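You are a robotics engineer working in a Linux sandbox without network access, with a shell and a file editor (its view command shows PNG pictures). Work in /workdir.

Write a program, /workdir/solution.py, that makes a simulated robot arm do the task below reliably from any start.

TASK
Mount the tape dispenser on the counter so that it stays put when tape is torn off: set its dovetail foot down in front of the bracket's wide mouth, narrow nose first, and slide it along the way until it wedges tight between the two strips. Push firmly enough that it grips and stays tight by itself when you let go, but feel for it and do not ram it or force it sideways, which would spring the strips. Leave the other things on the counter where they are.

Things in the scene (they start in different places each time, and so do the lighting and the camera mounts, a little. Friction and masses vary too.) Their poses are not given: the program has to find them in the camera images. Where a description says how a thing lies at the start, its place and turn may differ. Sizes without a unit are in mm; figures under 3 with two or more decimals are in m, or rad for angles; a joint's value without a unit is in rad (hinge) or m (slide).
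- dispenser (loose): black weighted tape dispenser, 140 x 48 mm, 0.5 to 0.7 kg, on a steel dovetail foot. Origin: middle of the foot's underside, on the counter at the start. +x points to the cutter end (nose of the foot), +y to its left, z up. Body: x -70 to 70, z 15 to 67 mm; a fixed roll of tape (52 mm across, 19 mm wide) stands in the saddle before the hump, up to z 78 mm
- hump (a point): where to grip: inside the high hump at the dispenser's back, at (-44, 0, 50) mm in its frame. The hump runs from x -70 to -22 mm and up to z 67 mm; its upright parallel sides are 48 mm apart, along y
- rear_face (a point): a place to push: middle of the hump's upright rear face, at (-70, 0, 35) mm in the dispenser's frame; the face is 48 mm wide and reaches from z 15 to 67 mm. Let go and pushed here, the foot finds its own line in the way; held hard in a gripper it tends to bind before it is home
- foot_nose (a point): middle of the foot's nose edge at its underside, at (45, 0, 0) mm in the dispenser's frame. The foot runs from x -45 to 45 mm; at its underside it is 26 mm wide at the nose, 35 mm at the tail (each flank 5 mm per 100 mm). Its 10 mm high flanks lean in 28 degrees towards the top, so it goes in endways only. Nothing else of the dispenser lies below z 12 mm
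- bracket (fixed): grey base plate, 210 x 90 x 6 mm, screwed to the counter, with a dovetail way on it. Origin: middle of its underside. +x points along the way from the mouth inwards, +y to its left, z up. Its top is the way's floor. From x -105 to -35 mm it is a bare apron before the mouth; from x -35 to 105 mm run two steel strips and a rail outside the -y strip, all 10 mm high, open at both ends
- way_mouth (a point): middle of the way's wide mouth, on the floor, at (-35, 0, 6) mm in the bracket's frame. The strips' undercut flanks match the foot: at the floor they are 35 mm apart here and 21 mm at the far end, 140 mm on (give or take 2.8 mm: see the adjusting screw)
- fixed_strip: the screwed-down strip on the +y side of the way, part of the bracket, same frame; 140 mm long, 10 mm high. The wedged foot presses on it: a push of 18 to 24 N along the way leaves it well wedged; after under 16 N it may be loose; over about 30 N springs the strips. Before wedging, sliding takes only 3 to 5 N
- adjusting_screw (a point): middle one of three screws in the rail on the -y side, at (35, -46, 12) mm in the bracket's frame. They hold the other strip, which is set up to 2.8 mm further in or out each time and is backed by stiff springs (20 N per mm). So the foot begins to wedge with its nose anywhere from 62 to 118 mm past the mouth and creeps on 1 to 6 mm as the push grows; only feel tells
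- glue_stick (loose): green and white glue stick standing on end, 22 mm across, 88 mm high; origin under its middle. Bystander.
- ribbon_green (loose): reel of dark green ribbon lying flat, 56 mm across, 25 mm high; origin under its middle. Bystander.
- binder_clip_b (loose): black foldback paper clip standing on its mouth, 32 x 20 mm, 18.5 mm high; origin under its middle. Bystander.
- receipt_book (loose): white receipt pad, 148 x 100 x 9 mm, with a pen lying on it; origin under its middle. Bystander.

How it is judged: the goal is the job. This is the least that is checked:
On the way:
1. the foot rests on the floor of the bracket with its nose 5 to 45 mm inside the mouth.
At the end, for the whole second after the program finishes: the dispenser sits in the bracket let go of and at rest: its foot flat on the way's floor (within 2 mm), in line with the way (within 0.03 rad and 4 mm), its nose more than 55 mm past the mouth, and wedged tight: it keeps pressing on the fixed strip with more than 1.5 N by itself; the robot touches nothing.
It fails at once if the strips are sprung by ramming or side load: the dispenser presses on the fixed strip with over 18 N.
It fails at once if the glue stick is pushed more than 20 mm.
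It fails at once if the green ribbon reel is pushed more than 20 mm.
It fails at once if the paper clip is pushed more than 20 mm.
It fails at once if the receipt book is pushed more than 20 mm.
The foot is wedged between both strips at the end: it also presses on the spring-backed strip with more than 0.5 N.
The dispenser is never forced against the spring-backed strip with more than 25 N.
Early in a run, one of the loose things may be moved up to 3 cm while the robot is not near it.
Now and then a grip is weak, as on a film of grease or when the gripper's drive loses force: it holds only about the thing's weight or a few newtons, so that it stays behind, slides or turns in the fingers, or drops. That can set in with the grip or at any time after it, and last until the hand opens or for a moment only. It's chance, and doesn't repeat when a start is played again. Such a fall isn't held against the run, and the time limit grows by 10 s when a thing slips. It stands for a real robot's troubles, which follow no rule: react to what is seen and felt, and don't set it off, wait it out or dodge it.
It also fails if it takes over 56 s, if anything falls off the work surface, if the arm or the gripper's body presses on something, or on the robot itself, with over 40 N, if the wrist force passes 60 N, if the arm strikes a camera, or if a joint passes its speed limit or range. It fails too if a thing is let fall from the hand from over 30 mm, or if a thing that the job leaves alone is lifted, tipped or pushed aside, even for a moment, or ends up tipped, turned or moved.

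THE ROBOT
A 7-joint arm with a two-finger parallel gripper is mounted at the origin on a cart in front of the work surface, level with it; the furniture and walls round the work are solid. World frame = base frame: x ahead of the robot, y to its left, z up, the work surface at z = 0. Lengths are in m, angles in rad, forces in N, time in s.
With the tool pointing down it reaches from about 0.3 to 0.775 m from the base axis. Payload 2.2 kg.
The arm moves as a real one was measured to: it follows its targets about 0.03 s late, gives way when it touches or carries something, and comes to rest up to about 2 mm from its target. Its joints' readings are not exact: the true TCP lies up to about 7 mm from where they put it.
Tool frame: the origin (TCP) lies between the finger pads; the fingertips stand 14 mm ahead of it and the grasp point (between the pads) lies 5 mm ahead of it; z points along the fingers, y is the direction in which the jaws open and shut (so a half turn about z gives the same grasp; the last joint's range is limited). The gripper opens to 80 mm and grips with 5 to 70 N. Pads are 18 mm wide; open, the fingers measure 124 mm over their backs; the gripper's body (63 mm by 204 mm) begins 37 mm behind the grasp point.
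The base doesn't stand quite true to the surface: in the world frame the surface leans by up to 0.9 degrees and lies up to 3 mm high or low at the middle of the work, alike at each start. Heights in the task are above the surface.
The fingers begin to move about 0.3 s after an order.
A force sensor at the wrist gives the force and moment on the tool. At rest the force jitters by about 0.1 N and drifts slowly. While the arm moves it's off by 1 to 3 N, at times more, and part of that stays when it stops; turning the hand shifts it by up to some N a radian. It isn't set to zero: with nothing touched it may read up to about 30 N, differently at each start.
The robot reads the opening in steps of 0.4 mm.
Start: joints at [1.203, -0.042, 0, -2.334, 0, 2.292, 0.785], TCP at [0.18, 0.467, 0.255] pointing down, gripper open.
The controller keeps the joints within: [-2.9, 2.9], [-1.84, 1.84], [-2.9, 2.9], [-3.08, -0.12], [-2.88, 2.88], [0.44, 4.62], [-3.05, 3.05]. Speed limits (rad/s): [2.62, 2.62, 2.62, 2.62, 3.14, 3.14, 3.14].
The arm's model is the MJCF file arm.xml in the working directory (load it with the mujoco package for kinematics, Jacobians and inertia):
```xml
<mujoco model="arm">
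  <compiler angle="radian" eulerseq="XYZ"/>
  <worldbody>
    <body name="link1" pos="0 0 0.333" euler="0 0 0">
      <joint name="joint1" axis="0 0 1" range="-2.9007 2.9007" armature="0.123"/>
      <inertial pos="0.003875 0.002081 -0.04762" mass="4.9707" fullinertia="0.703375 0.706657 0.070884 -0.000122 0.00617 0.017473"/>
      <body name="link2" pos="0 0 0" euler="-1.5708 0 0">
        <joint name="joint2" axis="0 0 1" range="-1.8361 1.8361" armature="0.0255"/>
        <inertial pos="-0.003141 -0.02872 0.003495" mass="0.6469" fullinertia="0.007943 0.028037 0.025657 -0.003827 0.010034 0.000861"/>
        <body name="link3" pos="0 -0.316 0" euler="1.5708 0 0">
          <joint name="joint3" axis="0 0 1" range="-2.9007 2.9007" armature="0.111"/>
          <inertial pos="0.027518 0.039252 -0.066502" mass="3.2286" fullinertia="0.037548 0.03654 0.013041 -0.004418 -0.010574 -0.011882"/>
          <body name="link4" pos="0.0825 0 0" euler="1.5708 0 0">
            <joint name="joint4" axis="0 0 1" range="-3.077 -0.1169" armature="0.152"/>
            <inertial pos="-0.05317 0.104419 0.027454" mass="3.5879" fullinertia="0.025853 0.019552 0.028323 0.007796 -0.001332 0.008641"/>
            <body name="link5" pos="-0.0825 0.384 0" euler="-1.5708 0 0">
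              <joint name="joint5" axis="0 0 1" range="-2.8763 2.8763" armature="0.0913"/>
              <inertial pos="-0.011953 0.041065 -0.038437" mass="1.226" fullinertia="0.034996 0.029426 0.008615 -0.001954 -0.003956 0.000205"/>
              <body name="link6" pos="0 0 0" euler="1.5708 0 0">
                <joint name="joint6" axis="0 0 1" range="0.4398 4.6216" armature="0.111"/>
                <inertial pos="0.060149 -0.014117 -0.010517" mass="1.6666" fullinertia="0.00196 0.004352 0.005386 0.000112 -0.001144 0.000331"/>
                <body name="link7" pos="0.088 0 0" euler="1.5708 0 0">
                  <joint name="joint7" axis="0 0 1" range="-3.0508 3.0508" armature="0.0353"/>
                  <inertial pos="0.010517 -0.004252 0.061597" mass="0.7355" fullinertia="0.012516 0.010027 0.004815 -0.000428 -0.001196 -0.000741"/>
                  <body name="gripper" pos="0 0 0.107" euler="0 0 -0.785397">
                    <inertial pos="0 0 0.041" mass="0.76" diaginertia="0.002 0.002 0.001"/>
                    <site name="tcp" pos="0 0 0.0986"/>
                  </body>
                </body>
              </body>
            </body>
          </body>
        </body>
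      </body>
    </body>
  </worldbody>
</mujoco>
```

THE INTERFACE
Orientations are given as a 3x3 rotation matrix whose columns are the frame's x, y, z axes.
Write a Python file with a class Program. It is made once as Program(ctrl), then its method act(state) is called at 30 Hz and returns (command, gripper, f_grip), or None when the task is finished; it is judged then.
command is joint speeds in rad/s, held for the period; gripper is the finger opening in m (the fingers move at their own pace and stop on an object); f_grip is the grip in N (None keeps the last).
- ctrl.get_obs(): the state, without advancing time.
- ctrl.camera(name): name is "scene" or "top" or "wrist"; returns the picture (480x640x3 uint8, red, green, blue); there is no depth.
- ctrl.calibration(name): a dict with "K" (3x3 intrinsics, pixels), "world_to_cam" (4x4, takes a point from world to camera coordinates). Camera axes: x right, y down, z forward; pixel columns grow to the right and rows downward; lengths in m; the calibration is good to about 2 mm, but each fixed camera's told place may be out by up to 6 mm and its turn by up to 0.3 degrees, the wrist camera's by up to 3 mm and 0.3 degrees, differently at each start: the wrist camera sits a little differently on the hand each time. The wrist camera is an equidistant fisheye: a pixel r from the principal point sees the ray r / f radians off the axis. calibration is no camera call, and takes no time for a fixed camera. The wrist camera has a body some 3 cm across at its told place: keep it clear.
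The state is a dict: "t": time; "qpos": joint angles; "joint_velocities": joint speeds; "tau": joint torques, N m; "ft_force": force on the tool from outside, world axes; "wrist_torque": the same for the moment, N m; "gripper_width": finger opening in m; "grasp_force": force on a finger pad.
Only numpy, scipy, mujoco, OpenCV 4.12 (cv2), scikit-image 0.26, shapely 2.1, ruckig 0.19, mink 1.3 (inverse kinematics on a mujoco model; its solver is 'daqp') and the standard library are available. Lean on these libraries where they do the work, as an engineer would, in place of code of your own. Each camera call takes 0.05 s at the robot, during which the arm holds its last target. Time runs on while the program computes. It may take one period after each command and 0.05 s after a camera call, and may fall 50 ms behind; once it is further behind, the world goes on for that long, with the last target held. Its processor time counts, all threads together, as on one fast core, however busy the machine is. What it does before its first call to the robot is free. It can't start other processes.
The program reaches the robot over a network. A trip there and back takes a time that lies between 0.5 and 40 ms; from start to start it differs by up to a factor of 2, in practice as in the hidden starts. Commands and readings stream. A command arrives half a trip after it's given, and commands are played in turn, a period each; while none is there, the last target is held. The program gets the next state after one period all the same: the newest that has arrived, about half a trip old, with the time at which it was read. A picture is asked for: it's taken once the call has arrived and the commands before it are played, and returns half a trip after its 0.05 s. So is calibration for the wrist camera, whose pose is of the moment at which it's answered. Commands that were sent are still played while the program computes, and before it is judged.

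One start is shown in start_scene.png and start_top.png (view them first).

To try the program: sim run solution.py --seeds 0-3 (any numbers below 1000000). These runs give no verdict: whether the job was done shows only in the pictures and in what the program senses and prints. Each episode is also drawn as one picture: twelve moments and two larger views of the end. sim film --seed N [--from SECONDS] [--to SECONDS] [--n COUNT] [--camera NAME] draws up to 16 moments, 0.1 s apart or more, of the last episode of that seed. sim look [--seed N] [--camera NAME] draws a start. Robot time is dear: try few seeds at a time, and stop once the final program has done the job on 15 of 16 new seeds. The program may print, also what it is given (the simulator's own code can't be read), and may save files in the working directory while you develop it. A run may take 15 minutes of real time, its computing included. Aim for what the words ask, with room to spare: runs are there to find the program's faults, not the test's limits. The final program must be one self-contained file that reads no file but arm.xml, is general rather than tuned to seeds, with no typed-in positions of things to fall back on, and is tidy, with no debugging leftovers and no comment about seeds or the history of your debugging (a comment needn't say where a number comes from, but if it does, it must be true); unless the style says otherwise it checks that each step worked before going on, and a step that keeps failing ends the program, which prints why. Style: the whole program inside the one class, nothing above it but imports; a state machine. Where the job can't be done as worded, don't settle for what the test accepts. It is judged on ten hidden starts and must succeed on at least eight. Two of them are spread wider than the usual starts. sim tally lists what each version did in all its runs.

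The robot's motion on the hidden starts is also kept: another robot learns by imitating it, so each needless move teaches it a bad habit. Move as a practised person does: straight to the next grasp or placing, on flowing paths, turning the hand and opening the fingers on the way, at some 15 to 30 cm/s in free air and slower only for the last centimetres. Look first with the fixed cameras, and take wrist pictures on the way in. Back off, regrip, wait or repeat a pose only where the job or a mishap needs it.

View /workdir/start_scene.png

View /workdir/start_top.png

```bash
cd /workdir; ls -la; sim --help; sim run --help; sim look --help; sim film --help; nproc
```

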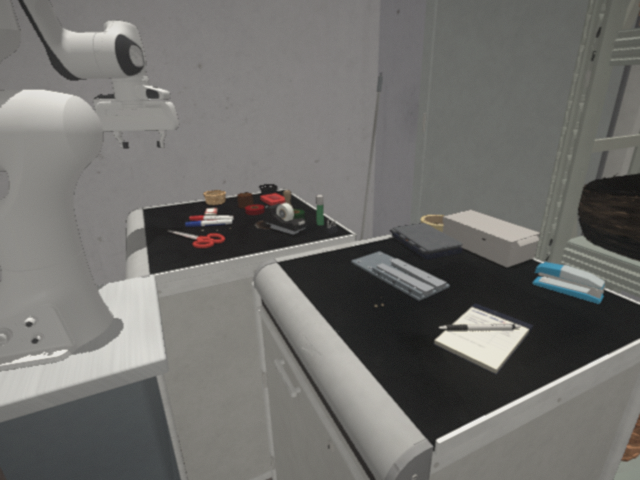

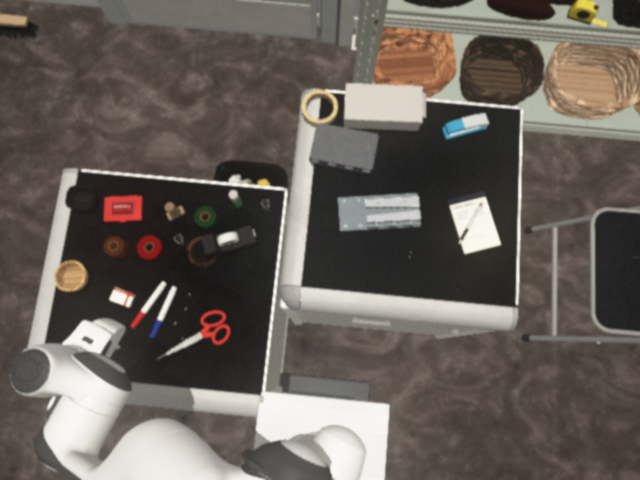

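```text
total 816
drwxr-xr-x  3 agent agent   4096 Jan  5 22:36 .
drwxr-xr-x 23 root  root    4096 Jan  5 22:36 ..
-rw-r--r--  1 agent agent   2539 Jan  1  1970 arm.xml
drwxr-xr-x  2 agent agent   4096 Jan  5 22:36 pics
-rw-r--r--  1 agent agent 386344 Jan  1  1970 start_scene.png
-rw-r--r--  1 agent agent 428096 Jan  1  1970 start_top.png
usage: sim [-h] {run,look,film,tally} ...

positional arguments:
  {run,look,film,tally}

options:
  -h, --help            show this help message and exit
usage: sim run [-h] [--seeds SEEDS] [--film] program

positional arguments:
  program

options:
  -h, --help     show this help message and exit
  --seeds SEEDS
  --film
usage: sim look [-h] [--seed SEED] [--camera CAMERA]

options:
  -h, --help       show this help message and exit
  --seed SEED
  --camera CAMERA
usage: sim film [-h] [--seed SEED] [--from START] [--to STOP] [--n N]
                [--camera CAMERA]

options:
  -h, --help       show this help message and exit
  --seed SEED
  --from START
  --to STOP
  --n N
  --camera CAMERA
4
```

```bash
cd /workdir; for s in 1 2 3; do sim look --seed $s --camera top; done; sim look --seed 1 --camera wrist; sim look --seed 1; ls -la pics; sim tally
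```

```text
picture: /workdir/pics/look_1.png
picture: /workdir/pics/look_2.png
picture: /workdir/pics/look_3.png
picture: /workdir/pics/look_4.png
picture: /workdir/pics/look_5.png
total 2080
drwxr-xr-x 2 agent agent   4096 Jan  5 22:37 .
drwxr-xr-x 3 agent agent   4096 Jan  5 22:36 ..
-rw-r--r-- 1 agent agent 437566 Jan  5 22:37 look_1.png
-rw-r--r-- 1 agent agent 440673 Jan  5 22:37 look_2.png
-rw-r--r-- 1 agent agent 434013 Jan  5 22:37 look_3.png
-rw-r--r-- 1 agent agent 399990 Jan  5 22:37 look_4.png
-rw-r--r-- 1 agent agent 405173 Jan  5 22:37 look_5.png
no runs yet
```

```bash
cd /workdir; python3 -c "
import cv2,numpy as np
I=[cv2.imread(f'pics/look_{i}.png') for i in range(1,6)]
print([i.shape for i in I])
cv2.imwrite('m.png',np.vstack([np.hstack(I[:3]),np.hstack(I[3:]+[I[0]*0])]))"
```

View /workdir/m.png

```text
[(480, 640, 3), (480, 640, 3), (480, 640, 3), (480, 640, 3), (480, 640, 3)]
```

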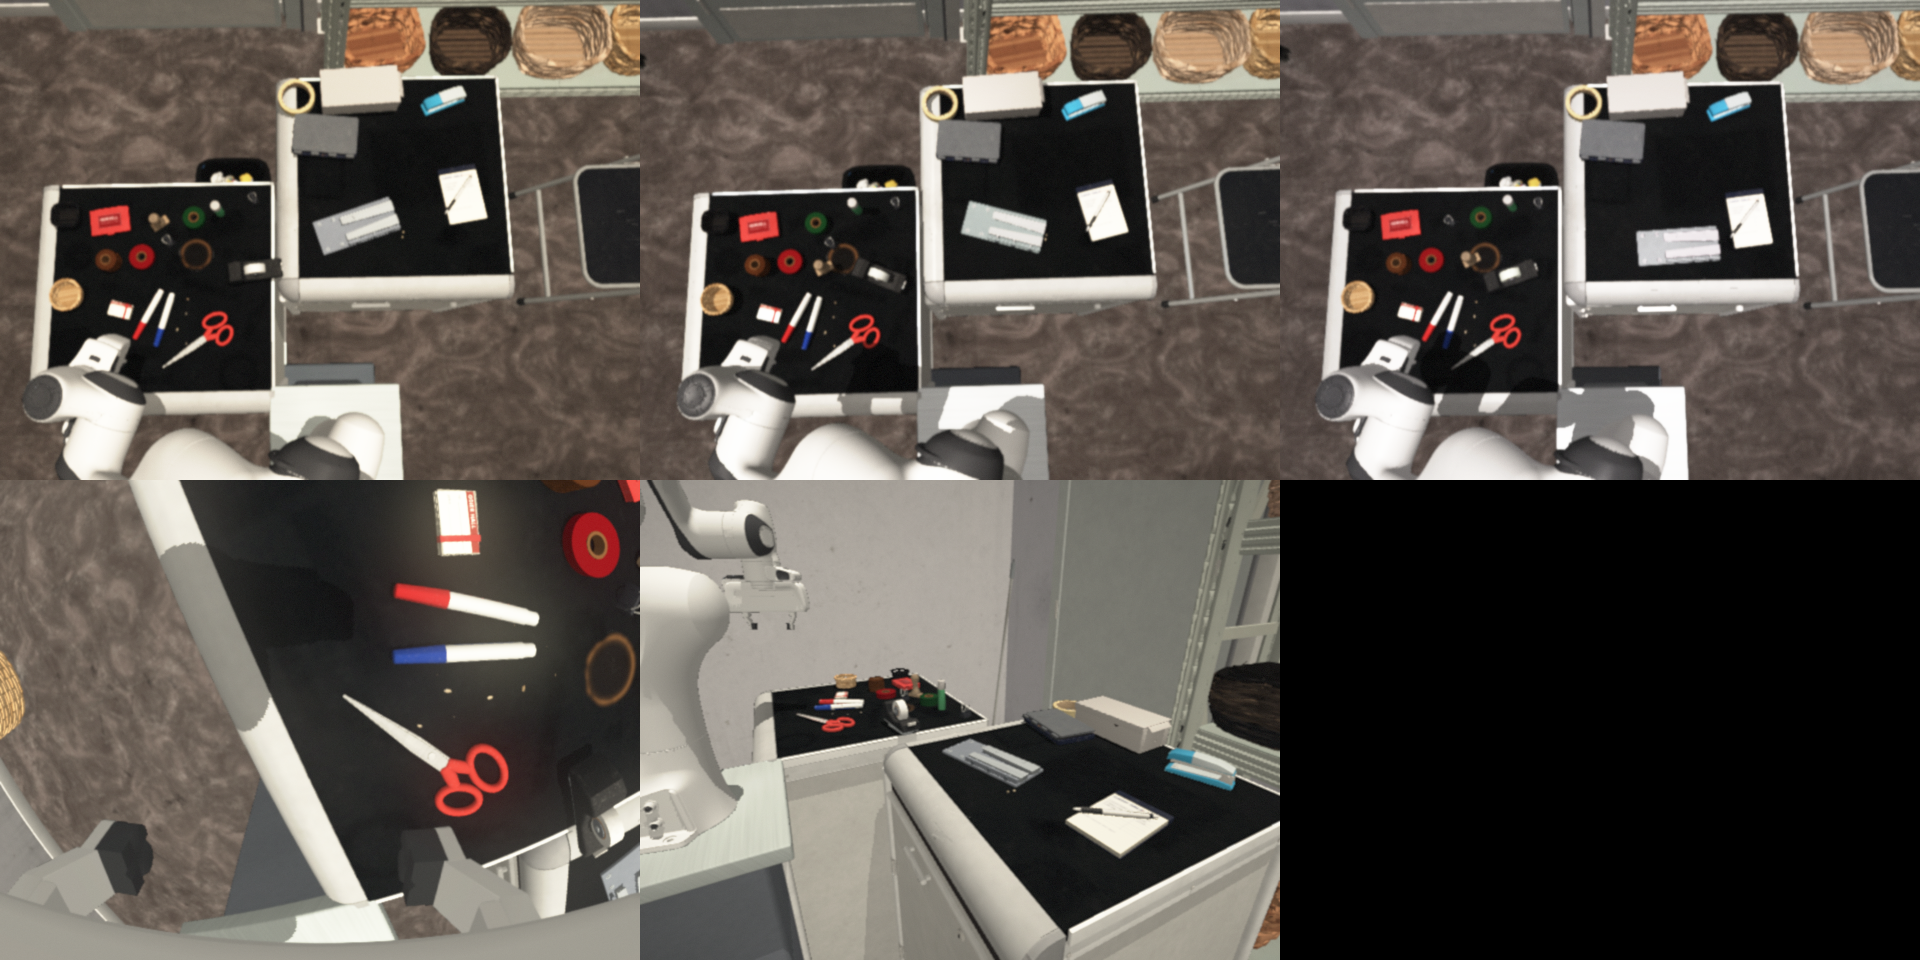

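```bash
cd /workdir; mkdir -p data; cat > cap0.py <<'E'
import numpy as np, pickle, time
class Program:
    def __init__(s, ctrl): s.c=ctrl
    def act(s, st):
        d={n:(s.c.camera(n), s.c.calibration(n)) for n in ('top','scene','wrist')}
        d['st']=st
        tag=int(abs(d['top'][1]['world_to_cam'][0][3])*1e6)
        pickle.dump(d,open(f'/workdir/data/s_{tag}.pkl','wb'))
        np.set_printoptions(precision=4,suppress=True)
        print('tag',tag)
        return None
E
time sim run cap0.py --seeds 0-7; ls data; python3 -c "
import pickle,glob,numpy as np
np.set_printoptions(precision=4,suppress=True)
for f in glob.glob('data/s_*')[:2]:
  d=pickle.load(open(f,'rb'))
  print(d['st'])
  for n in ('top','scene','wrist'): print(n,d[n][1].keys(),d[n][1]['K'],np.linalg.inv(d[n][1]['world_to_cam']))
"
```

```text
seed 0: ran (1.5 s)
  peaks (forces smoothed over 0.04 s; joint_speed as a share of its limit): {'wrist_N': 0.03, 'joint_speed': 0.0}
  printed:
    tag 58555
seed 1: ran (1.53 s)
  peaks (forces smoothed over 0.04 s; joint_speed as a share of its limit): {'wrist_N': 0.03, 'joint_speed': 0.0}
  printed:
    tag 49184
seed 2: ran (1.53 s)
  peaks (forces smoothed over 0.04 s; joint_speed as a share of its limit): {'wrist_N': 0.03, 'joint_speed': 0.0}
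  printed:
    tag 60042
seed 3: ran (1.53 s)
  peaks (forces smoothed over 0.04 s; joint_speed as a share of its limit): {'wrist_N': 0.03, 'joint_speed': 0.0}
  printed:
    tag 50313
seed 4: ran (1.54 s)
  peaks (forces smoothed over 0.04 s; joint_speed as a share of its limit): {'wrist_N': 0.03, 'joint_speed': 0.0}
  printed:
    tag 73365
seed 5: ran (1.51 s)
  peaks (forces smoothed over 0.04 s; joint_speed as a share of its limit): {'wrist_N': 0.03, 'joint_speed': 0.0}
  printed:
    tag 60118
seed 6: ran (1.54 s)
  peaks (forces smoothed over 0.04 s; joint_speed as a share of its limit): {'wrist_N': 0.03, 'joint_speed': 0.0}
  printed:
    tag 22176
seed 7: ran (1.52 s)
  peaks (forces smoothed over 0.04 s; joint_speed as a share of its limit): {'wrist_N': 0.03, 'joint_speed': 0.0}
  printed:
    tag 28607
8 run
s_22176.pkl
s_28607.pkl
s_49184.pkl
s_50313.pkl
s_58555.pkl
s_60042.pkl
s_60118.pkl
s_73365.pkl
{'t': 0.0, 'qpos': array([ 1.2029, -0.0428,  0.0001, -2.3361, -0.    ,  2.2923,  0.7854]), 'joint_velocities': array([ 0.0002, -0.0013, -0.0007,  0.    , -0.    , -0.0005,  0.0002]), 'tau': array([  0.1287, -26.878 ,   0.1   ,  21.2843,   0.4643,   2.4671,
        -0.0763]), 'ft_force': array([-7.7185, 19.3131,  2.1719]), 'wrist_torque': array([0.5024, 0.1882, 0.1126]), 'grasp_force': 0.0, 'gripper_width': 0.080514}
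top dict_keys(['K', 'world_to_cam']) [[558.9083   0.     318.4398]
 [  0.     558.9083 237.0505]
 [  0.       0.       1.    ]] [[ 0.0235 -0.9799  0.1983  0.2358]
 [-0.9997 -0.0225  0.0072  0.0239]
 [-0.0026 -0.1984 -0.9801  1.4481]
 [ 0.      0.      0.      1.    ]]
scene dict_keys(['K', 'world_to_cam']) [[378.0836   0.     324.1667]
 [  0.     378.0836 239.3265]
 [  0.       0.       1.    ]] [[ 0.8947 -0.1757  0.4107  0.1777]
 [-0.4465 -0.3229  0.8345 -0.6822]
 [-0.014  -0.93   -0.3674  0.4002]
 [ 0.      0.      0.      1.    ]]
wrist dict_keys(['K', 'world_to_cam']) [[387.1691   0.     320.857 ]
 [  0.     387.1691 234.5499]
 [  0.       0.       1.    ]] [[ 0.9331 -0.336  -0.1283  0.2201]
 [-0.3597 -0.8727 -0.3302  0.5324]
 [-0.001   0.3542 -0.9352  0.3342]
 [ 0.      0.      0.      1.    ]]
{'t': 0.0, 'qpos': array([ 1.2029, -0.0428,  0.0001, -2.3361, -0.    ,  2.2923,  0.7854]), 'joint_velocities': array([ 0.001 ,  0.    ,  0.0007, -0.0016,  0.0004,  0.0003,  0.0002]), 'tau': array([  0.1211, -26.8835,   0.0934,  21.2831,   0.4713,   2.4639,
        -0.0786]), 'ft_force': array([ -0.5543,  -5.3788, -20.9166]), 'wrist_torque': array([ 0.1874,  0.2898, -0.0816]), 'grasp_force': 0.0, 'gripper_width': 0.080514}
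top dict_keys(['K', 'world_to_cam']) [[558.9083   0.     318.4398]
 [  0.     558.9083 237.0505]
 [  0.       0.       1.    ]] [[-0.0289 -0.979   0.202   0.2376]
 [-0.9995  0.0306  0.0053  0.0367]
 [-0.0114 -0.2018 -0.9794  1.4496]
 [ 0.      0.      0.      1.    ]]
scene dict_keys(['K', 'world_to_cam']) [[378.0836   0.     324.1667]
 [  0.     378.0836 239.3265]
 [  0.       0.       1.    ]] [[ 0.8978 -0.1541  0.4125  0.1554]
 [-0.4403 -0.3336  0.8336 -0.7104]
 [ 0.0091 -0.93   -0.3673  0.3833]
 [ 0.      0.      0.      1.    ]]
wrist dict_keys(['K', 'world_to_cam']) [[387.1691   0.     320.857 ]
 [  0.     387.1691 234.5499]
 [  0.       0.       1.    ]] [[ 0.9331 -0.336  -0.1283  0.2201]
 [-0.3597 -0.8727 -0.3302  0.5324]
 [-0.001   0.3542 -0.9352  0.3342]
 [ 0.      0.      0.      1.    ]]

real	0m17.547s
user	0m0.047s
sys	0m0.008s
```

```bash
cd /workdir; i=0; for t in 58555 49184 60042 50313 73365 60118 22176 28607; do mv data/s_$t.pkl data/start$i.pkl; i=$((i+1)); done
cat > util.py <<'E'
import numpy as np, cv2, pickle, mujoco
np.set_printoptions(precision=4,suppress=True,linewidth=160)
def proj(cal,P,fish=False):
    T=np.asarray(cal['world_to_cam']);K=np.asarray(cal['K'])
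    c=P@T[:3,:3].T+T[:3,3]
    if fish:
        r=np.hypot(c[...,0],c[...,1])+1e-12; s=np.arctan2(r,c[...,2])/r
    else: s=1/c[...,2]
    return np.stack([K[0,0]*c[...,0]*s+K[0,2],K[1,1]*c[...,1]*s+K[1,2]],-1)
def ortho(img,cal,x0,x1,y0,y1,z,res,fish=False):
    X,Y=np.meshgrid(np.arange(x1,x0,-res),np.arange(y1,y0,-res),indexing='ij')
    uv=proj(cal,np.stack([X,Y,X*0+z],-1),fish).astype(np.float32)
    return cv2.remap(img,uv[...,0],uv[...,1],cv2.INTER_CUBIC)
def gam(i,g=0.55): return (255*(i/255.)**g).astype(np.uint8)
def save(n,i): cv2.imwrite(n,i[...,::-1])
E
python3 -c "
from util import *
R=[]
for i in range(8):
  d=pickle.load(open(f'data/start{i}.pkl','rb'))
  R.append(gam(ortho(*d['top'],0.3,0.7,-0.3,0.5,0.03,0.001)))
save('m.png',np.vstack([np.hstack(R[i:i+2]) for i in range(0,8,2)]))
m=mujoco.MjModel.from_xml_path('arm.xml');D=mujoco.MjData(m);D.qpos[:]=d['st']['qpos'];mujoco.mj_forward(m,D)
T=np.eye(4);T[:3,:3]=D.site_xmat[0].reshape(3,3);T[:3,3]=D.site_xpos[0];print(T)
print(np.linalg.inv(T)@np.linalg.inv(d['wrist'][1]['world_to_cam']))
"
```

View /workdir/m.png

```text
[[ 0.3596  0.9331 -0.0004  0.1795]
 [ 0.9331 -0.3596 -0.0011  0.4659]
 [-0.0011 -0.     -1.      0.2545]
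 [ 0.      0.      0.      1.    ]]
[[-0.0001 -0.9356 -0.3532  0.0766]
 [ 1.      0.0002 -0.001   0.014 ]
 [ 0.001  -0.3532  0.9356 -0.0798]
 [ 0.      0.      0.      1.    ]]
```

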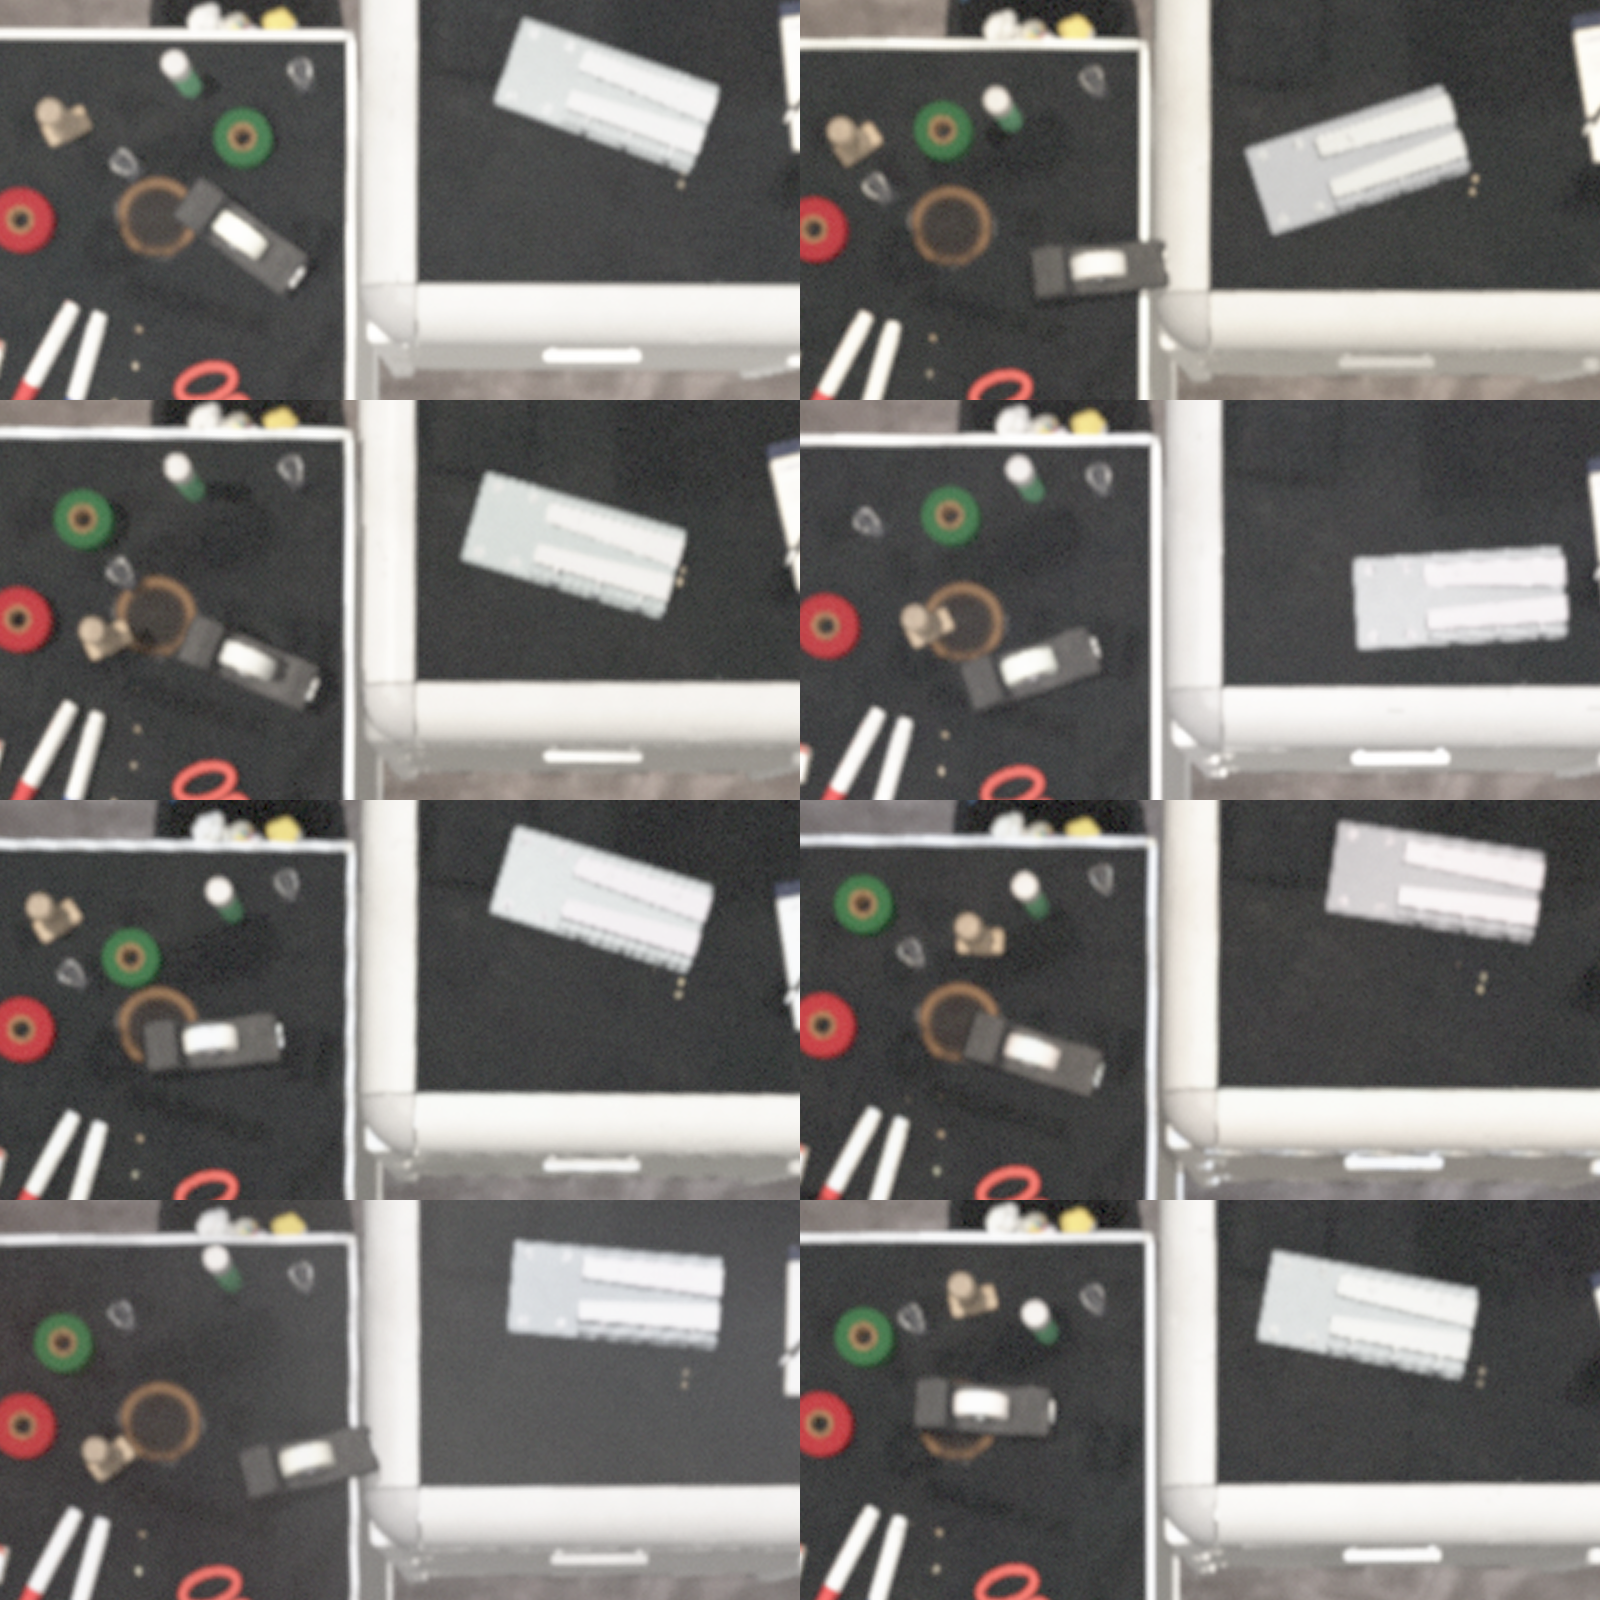

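```bash
cd /workdir; cat > cap1.py <<'E'
import numpy as np, pickle, mujoco
from scipy.spatial.transform import Rotation as Ro
class Program:
    def __init__(s, ctrl):
        s.c=ctrl; s.m=mujoco.MjModel.from_xml_path('arm.xml'); s.d=mujoco.MjData(s.m); s.g=None; s.out=[]; s.log=[]
    def fk(s,q):
        s.d.qpos[:]=q; mujoco.mj_kinematics(s.m,s.d); mujoco.mj_comPos(s.m,s.d)
        return s.d.site_xpos[0].copy(), s.d.site_xmat[0].reshape(3,3).copy()
    def go(s,p,yaw,T,roll=0,pitch=0):
        p0,R0=s.fk(s.q); R1=Ro.from_euler('ZYX',[yaw,pitch,np.pi+roll]).as_matrix(); w=Ro.from_matrix(R1@R0.T).as_rotvec()
        n=int(T*30)
        for i in range(1,n+9):
            u=min(i/n,1); u=u**3*(10-15*u+6*u*u); q=s.q.copy()
            for k in range(3):
                a,R=s.fk(q); J=np.zeros((6,7)); mujoco.mj_jacSite(s.m,s.d,J[:3],J[3:],0)
                e=np.r_[p0+u*(np.array(p)-p0)-a,Ro.from_matrix(Ro.from_rotvec(u*w).as_matrix()@R0@R.T).as_rotvec()]
                q+=np.linalg.pinv(J)@e
            v=(q-s.q)*30; s.q=q
            yield v,0.08,20
        s.out.append((s.c.camera('wrist'),s.c.calibration('wrist'),s.st))
    def run(s):
        s.q=s.st['qpos'].copy()
        y=np.radians(88)
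        yield from s.go([.495,.36,.19],y,2)
        yield from s.go([.495,.36,.125],y,.8)
        yield from s.go([.495,.27,.14],y,.8)
        yield from s.go([.47,.31,.13],np.pi,1.5,pitch=0.55)
        yield from s.go([.59,.1,.14],y,2)
        yield from s.go([.59,.03,.09],y-.15,1)
        yield from s.go([.585,-.08,.09],y-.15,1)
        pickle.dump((s.out,s.log),open('/workdir/data/w7.pkl','wb'))
    def act(s, st):
        s.st=st
        if s.g is None: s.g=s.run()
        r=next(s.g,None); s.log.append((st,s.q.copy())); return r
E
sim run cap1.py --seeds 7; python3 -c "
from util import *
o,l=pickle.load(open('data/w7.pkl','rb'))
R=[gam(a[0],.65) for a in o]; R+= [R[0]*0]*2
save('m.png',np.vstack([np.hstack(R[i:i+3]) for i in (0,3,6)]))"
```

View /workdir/m.png

```text
seed 7: ran (12.85 s)
  peaks (forces smoothed over 0.04 s; joint_speed as a share of its limit): {'wrist_N': 1.77, 'joint_speed': 0.51}
seed 7 drawn, picture: /workdir/pics/film_9_7.png
1 run
```

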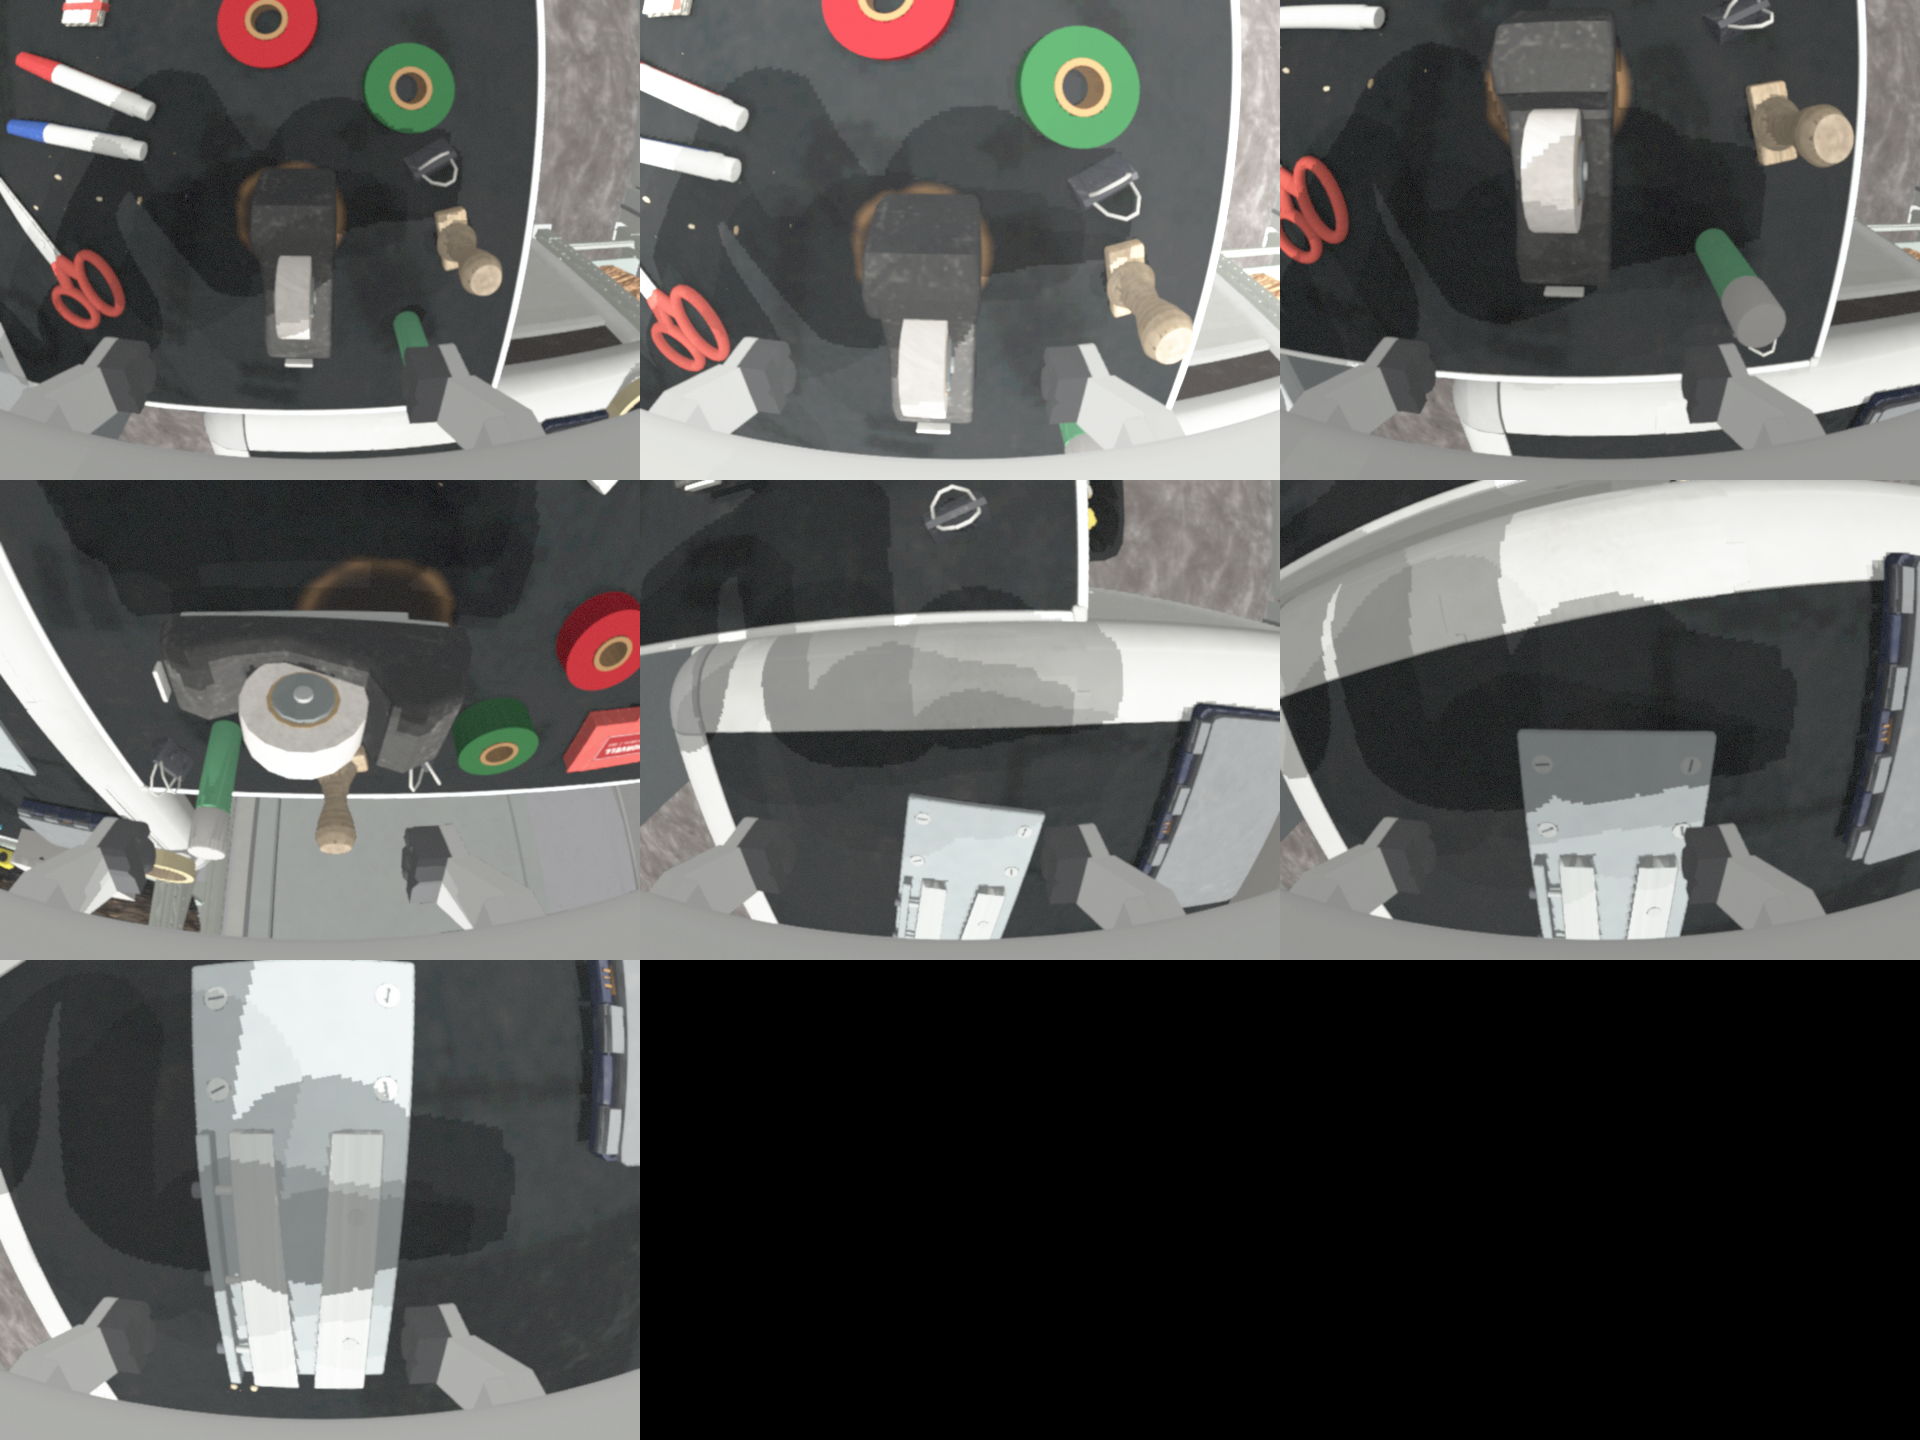

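```bash
cd /workdir; python3 -c "
from util import *
o,l=pickle.load(open('data/w7.pkl','rb'))
def z(i,x,y,w,h,s): 
    a=cv2.resize(gam(o[i][0],.5)[y:y+h,x:x+w],None,fx=s,fy=s,interpolation=cv2.INTER_CUBIC)
    for u in range((x//20+1)*20,x+w,20): cv2.putText(a,str(u),(int((u-x+.5)*s),20),0,.35,(255,255,0)); cv2.line(a,(int((u-x+.5)*s),0),(int((u-x+.5)*s),10),(255,255,0))
    for u in range((y//20+1)*20,y+h,20): cv2.putText(a,str(u),(10,int((u-y+.5)*s)),0,.35,(255,255,0)); cv2.line(a,(0,int((u-y+.5)*s)),(10,int((u-y+.5)*s)),(255,255,0))
    return a
save('m.png',np.vstack([np.hstack([z(2,190,5,180,300,3),z(3,140,60,340,300,3)]),np.hstack([z(1,40,325,130,100,6),z(1,390,325,130,100,6)])]))
"
```

View /workdir/m.png

View /workdir/pics/film_9_7.png

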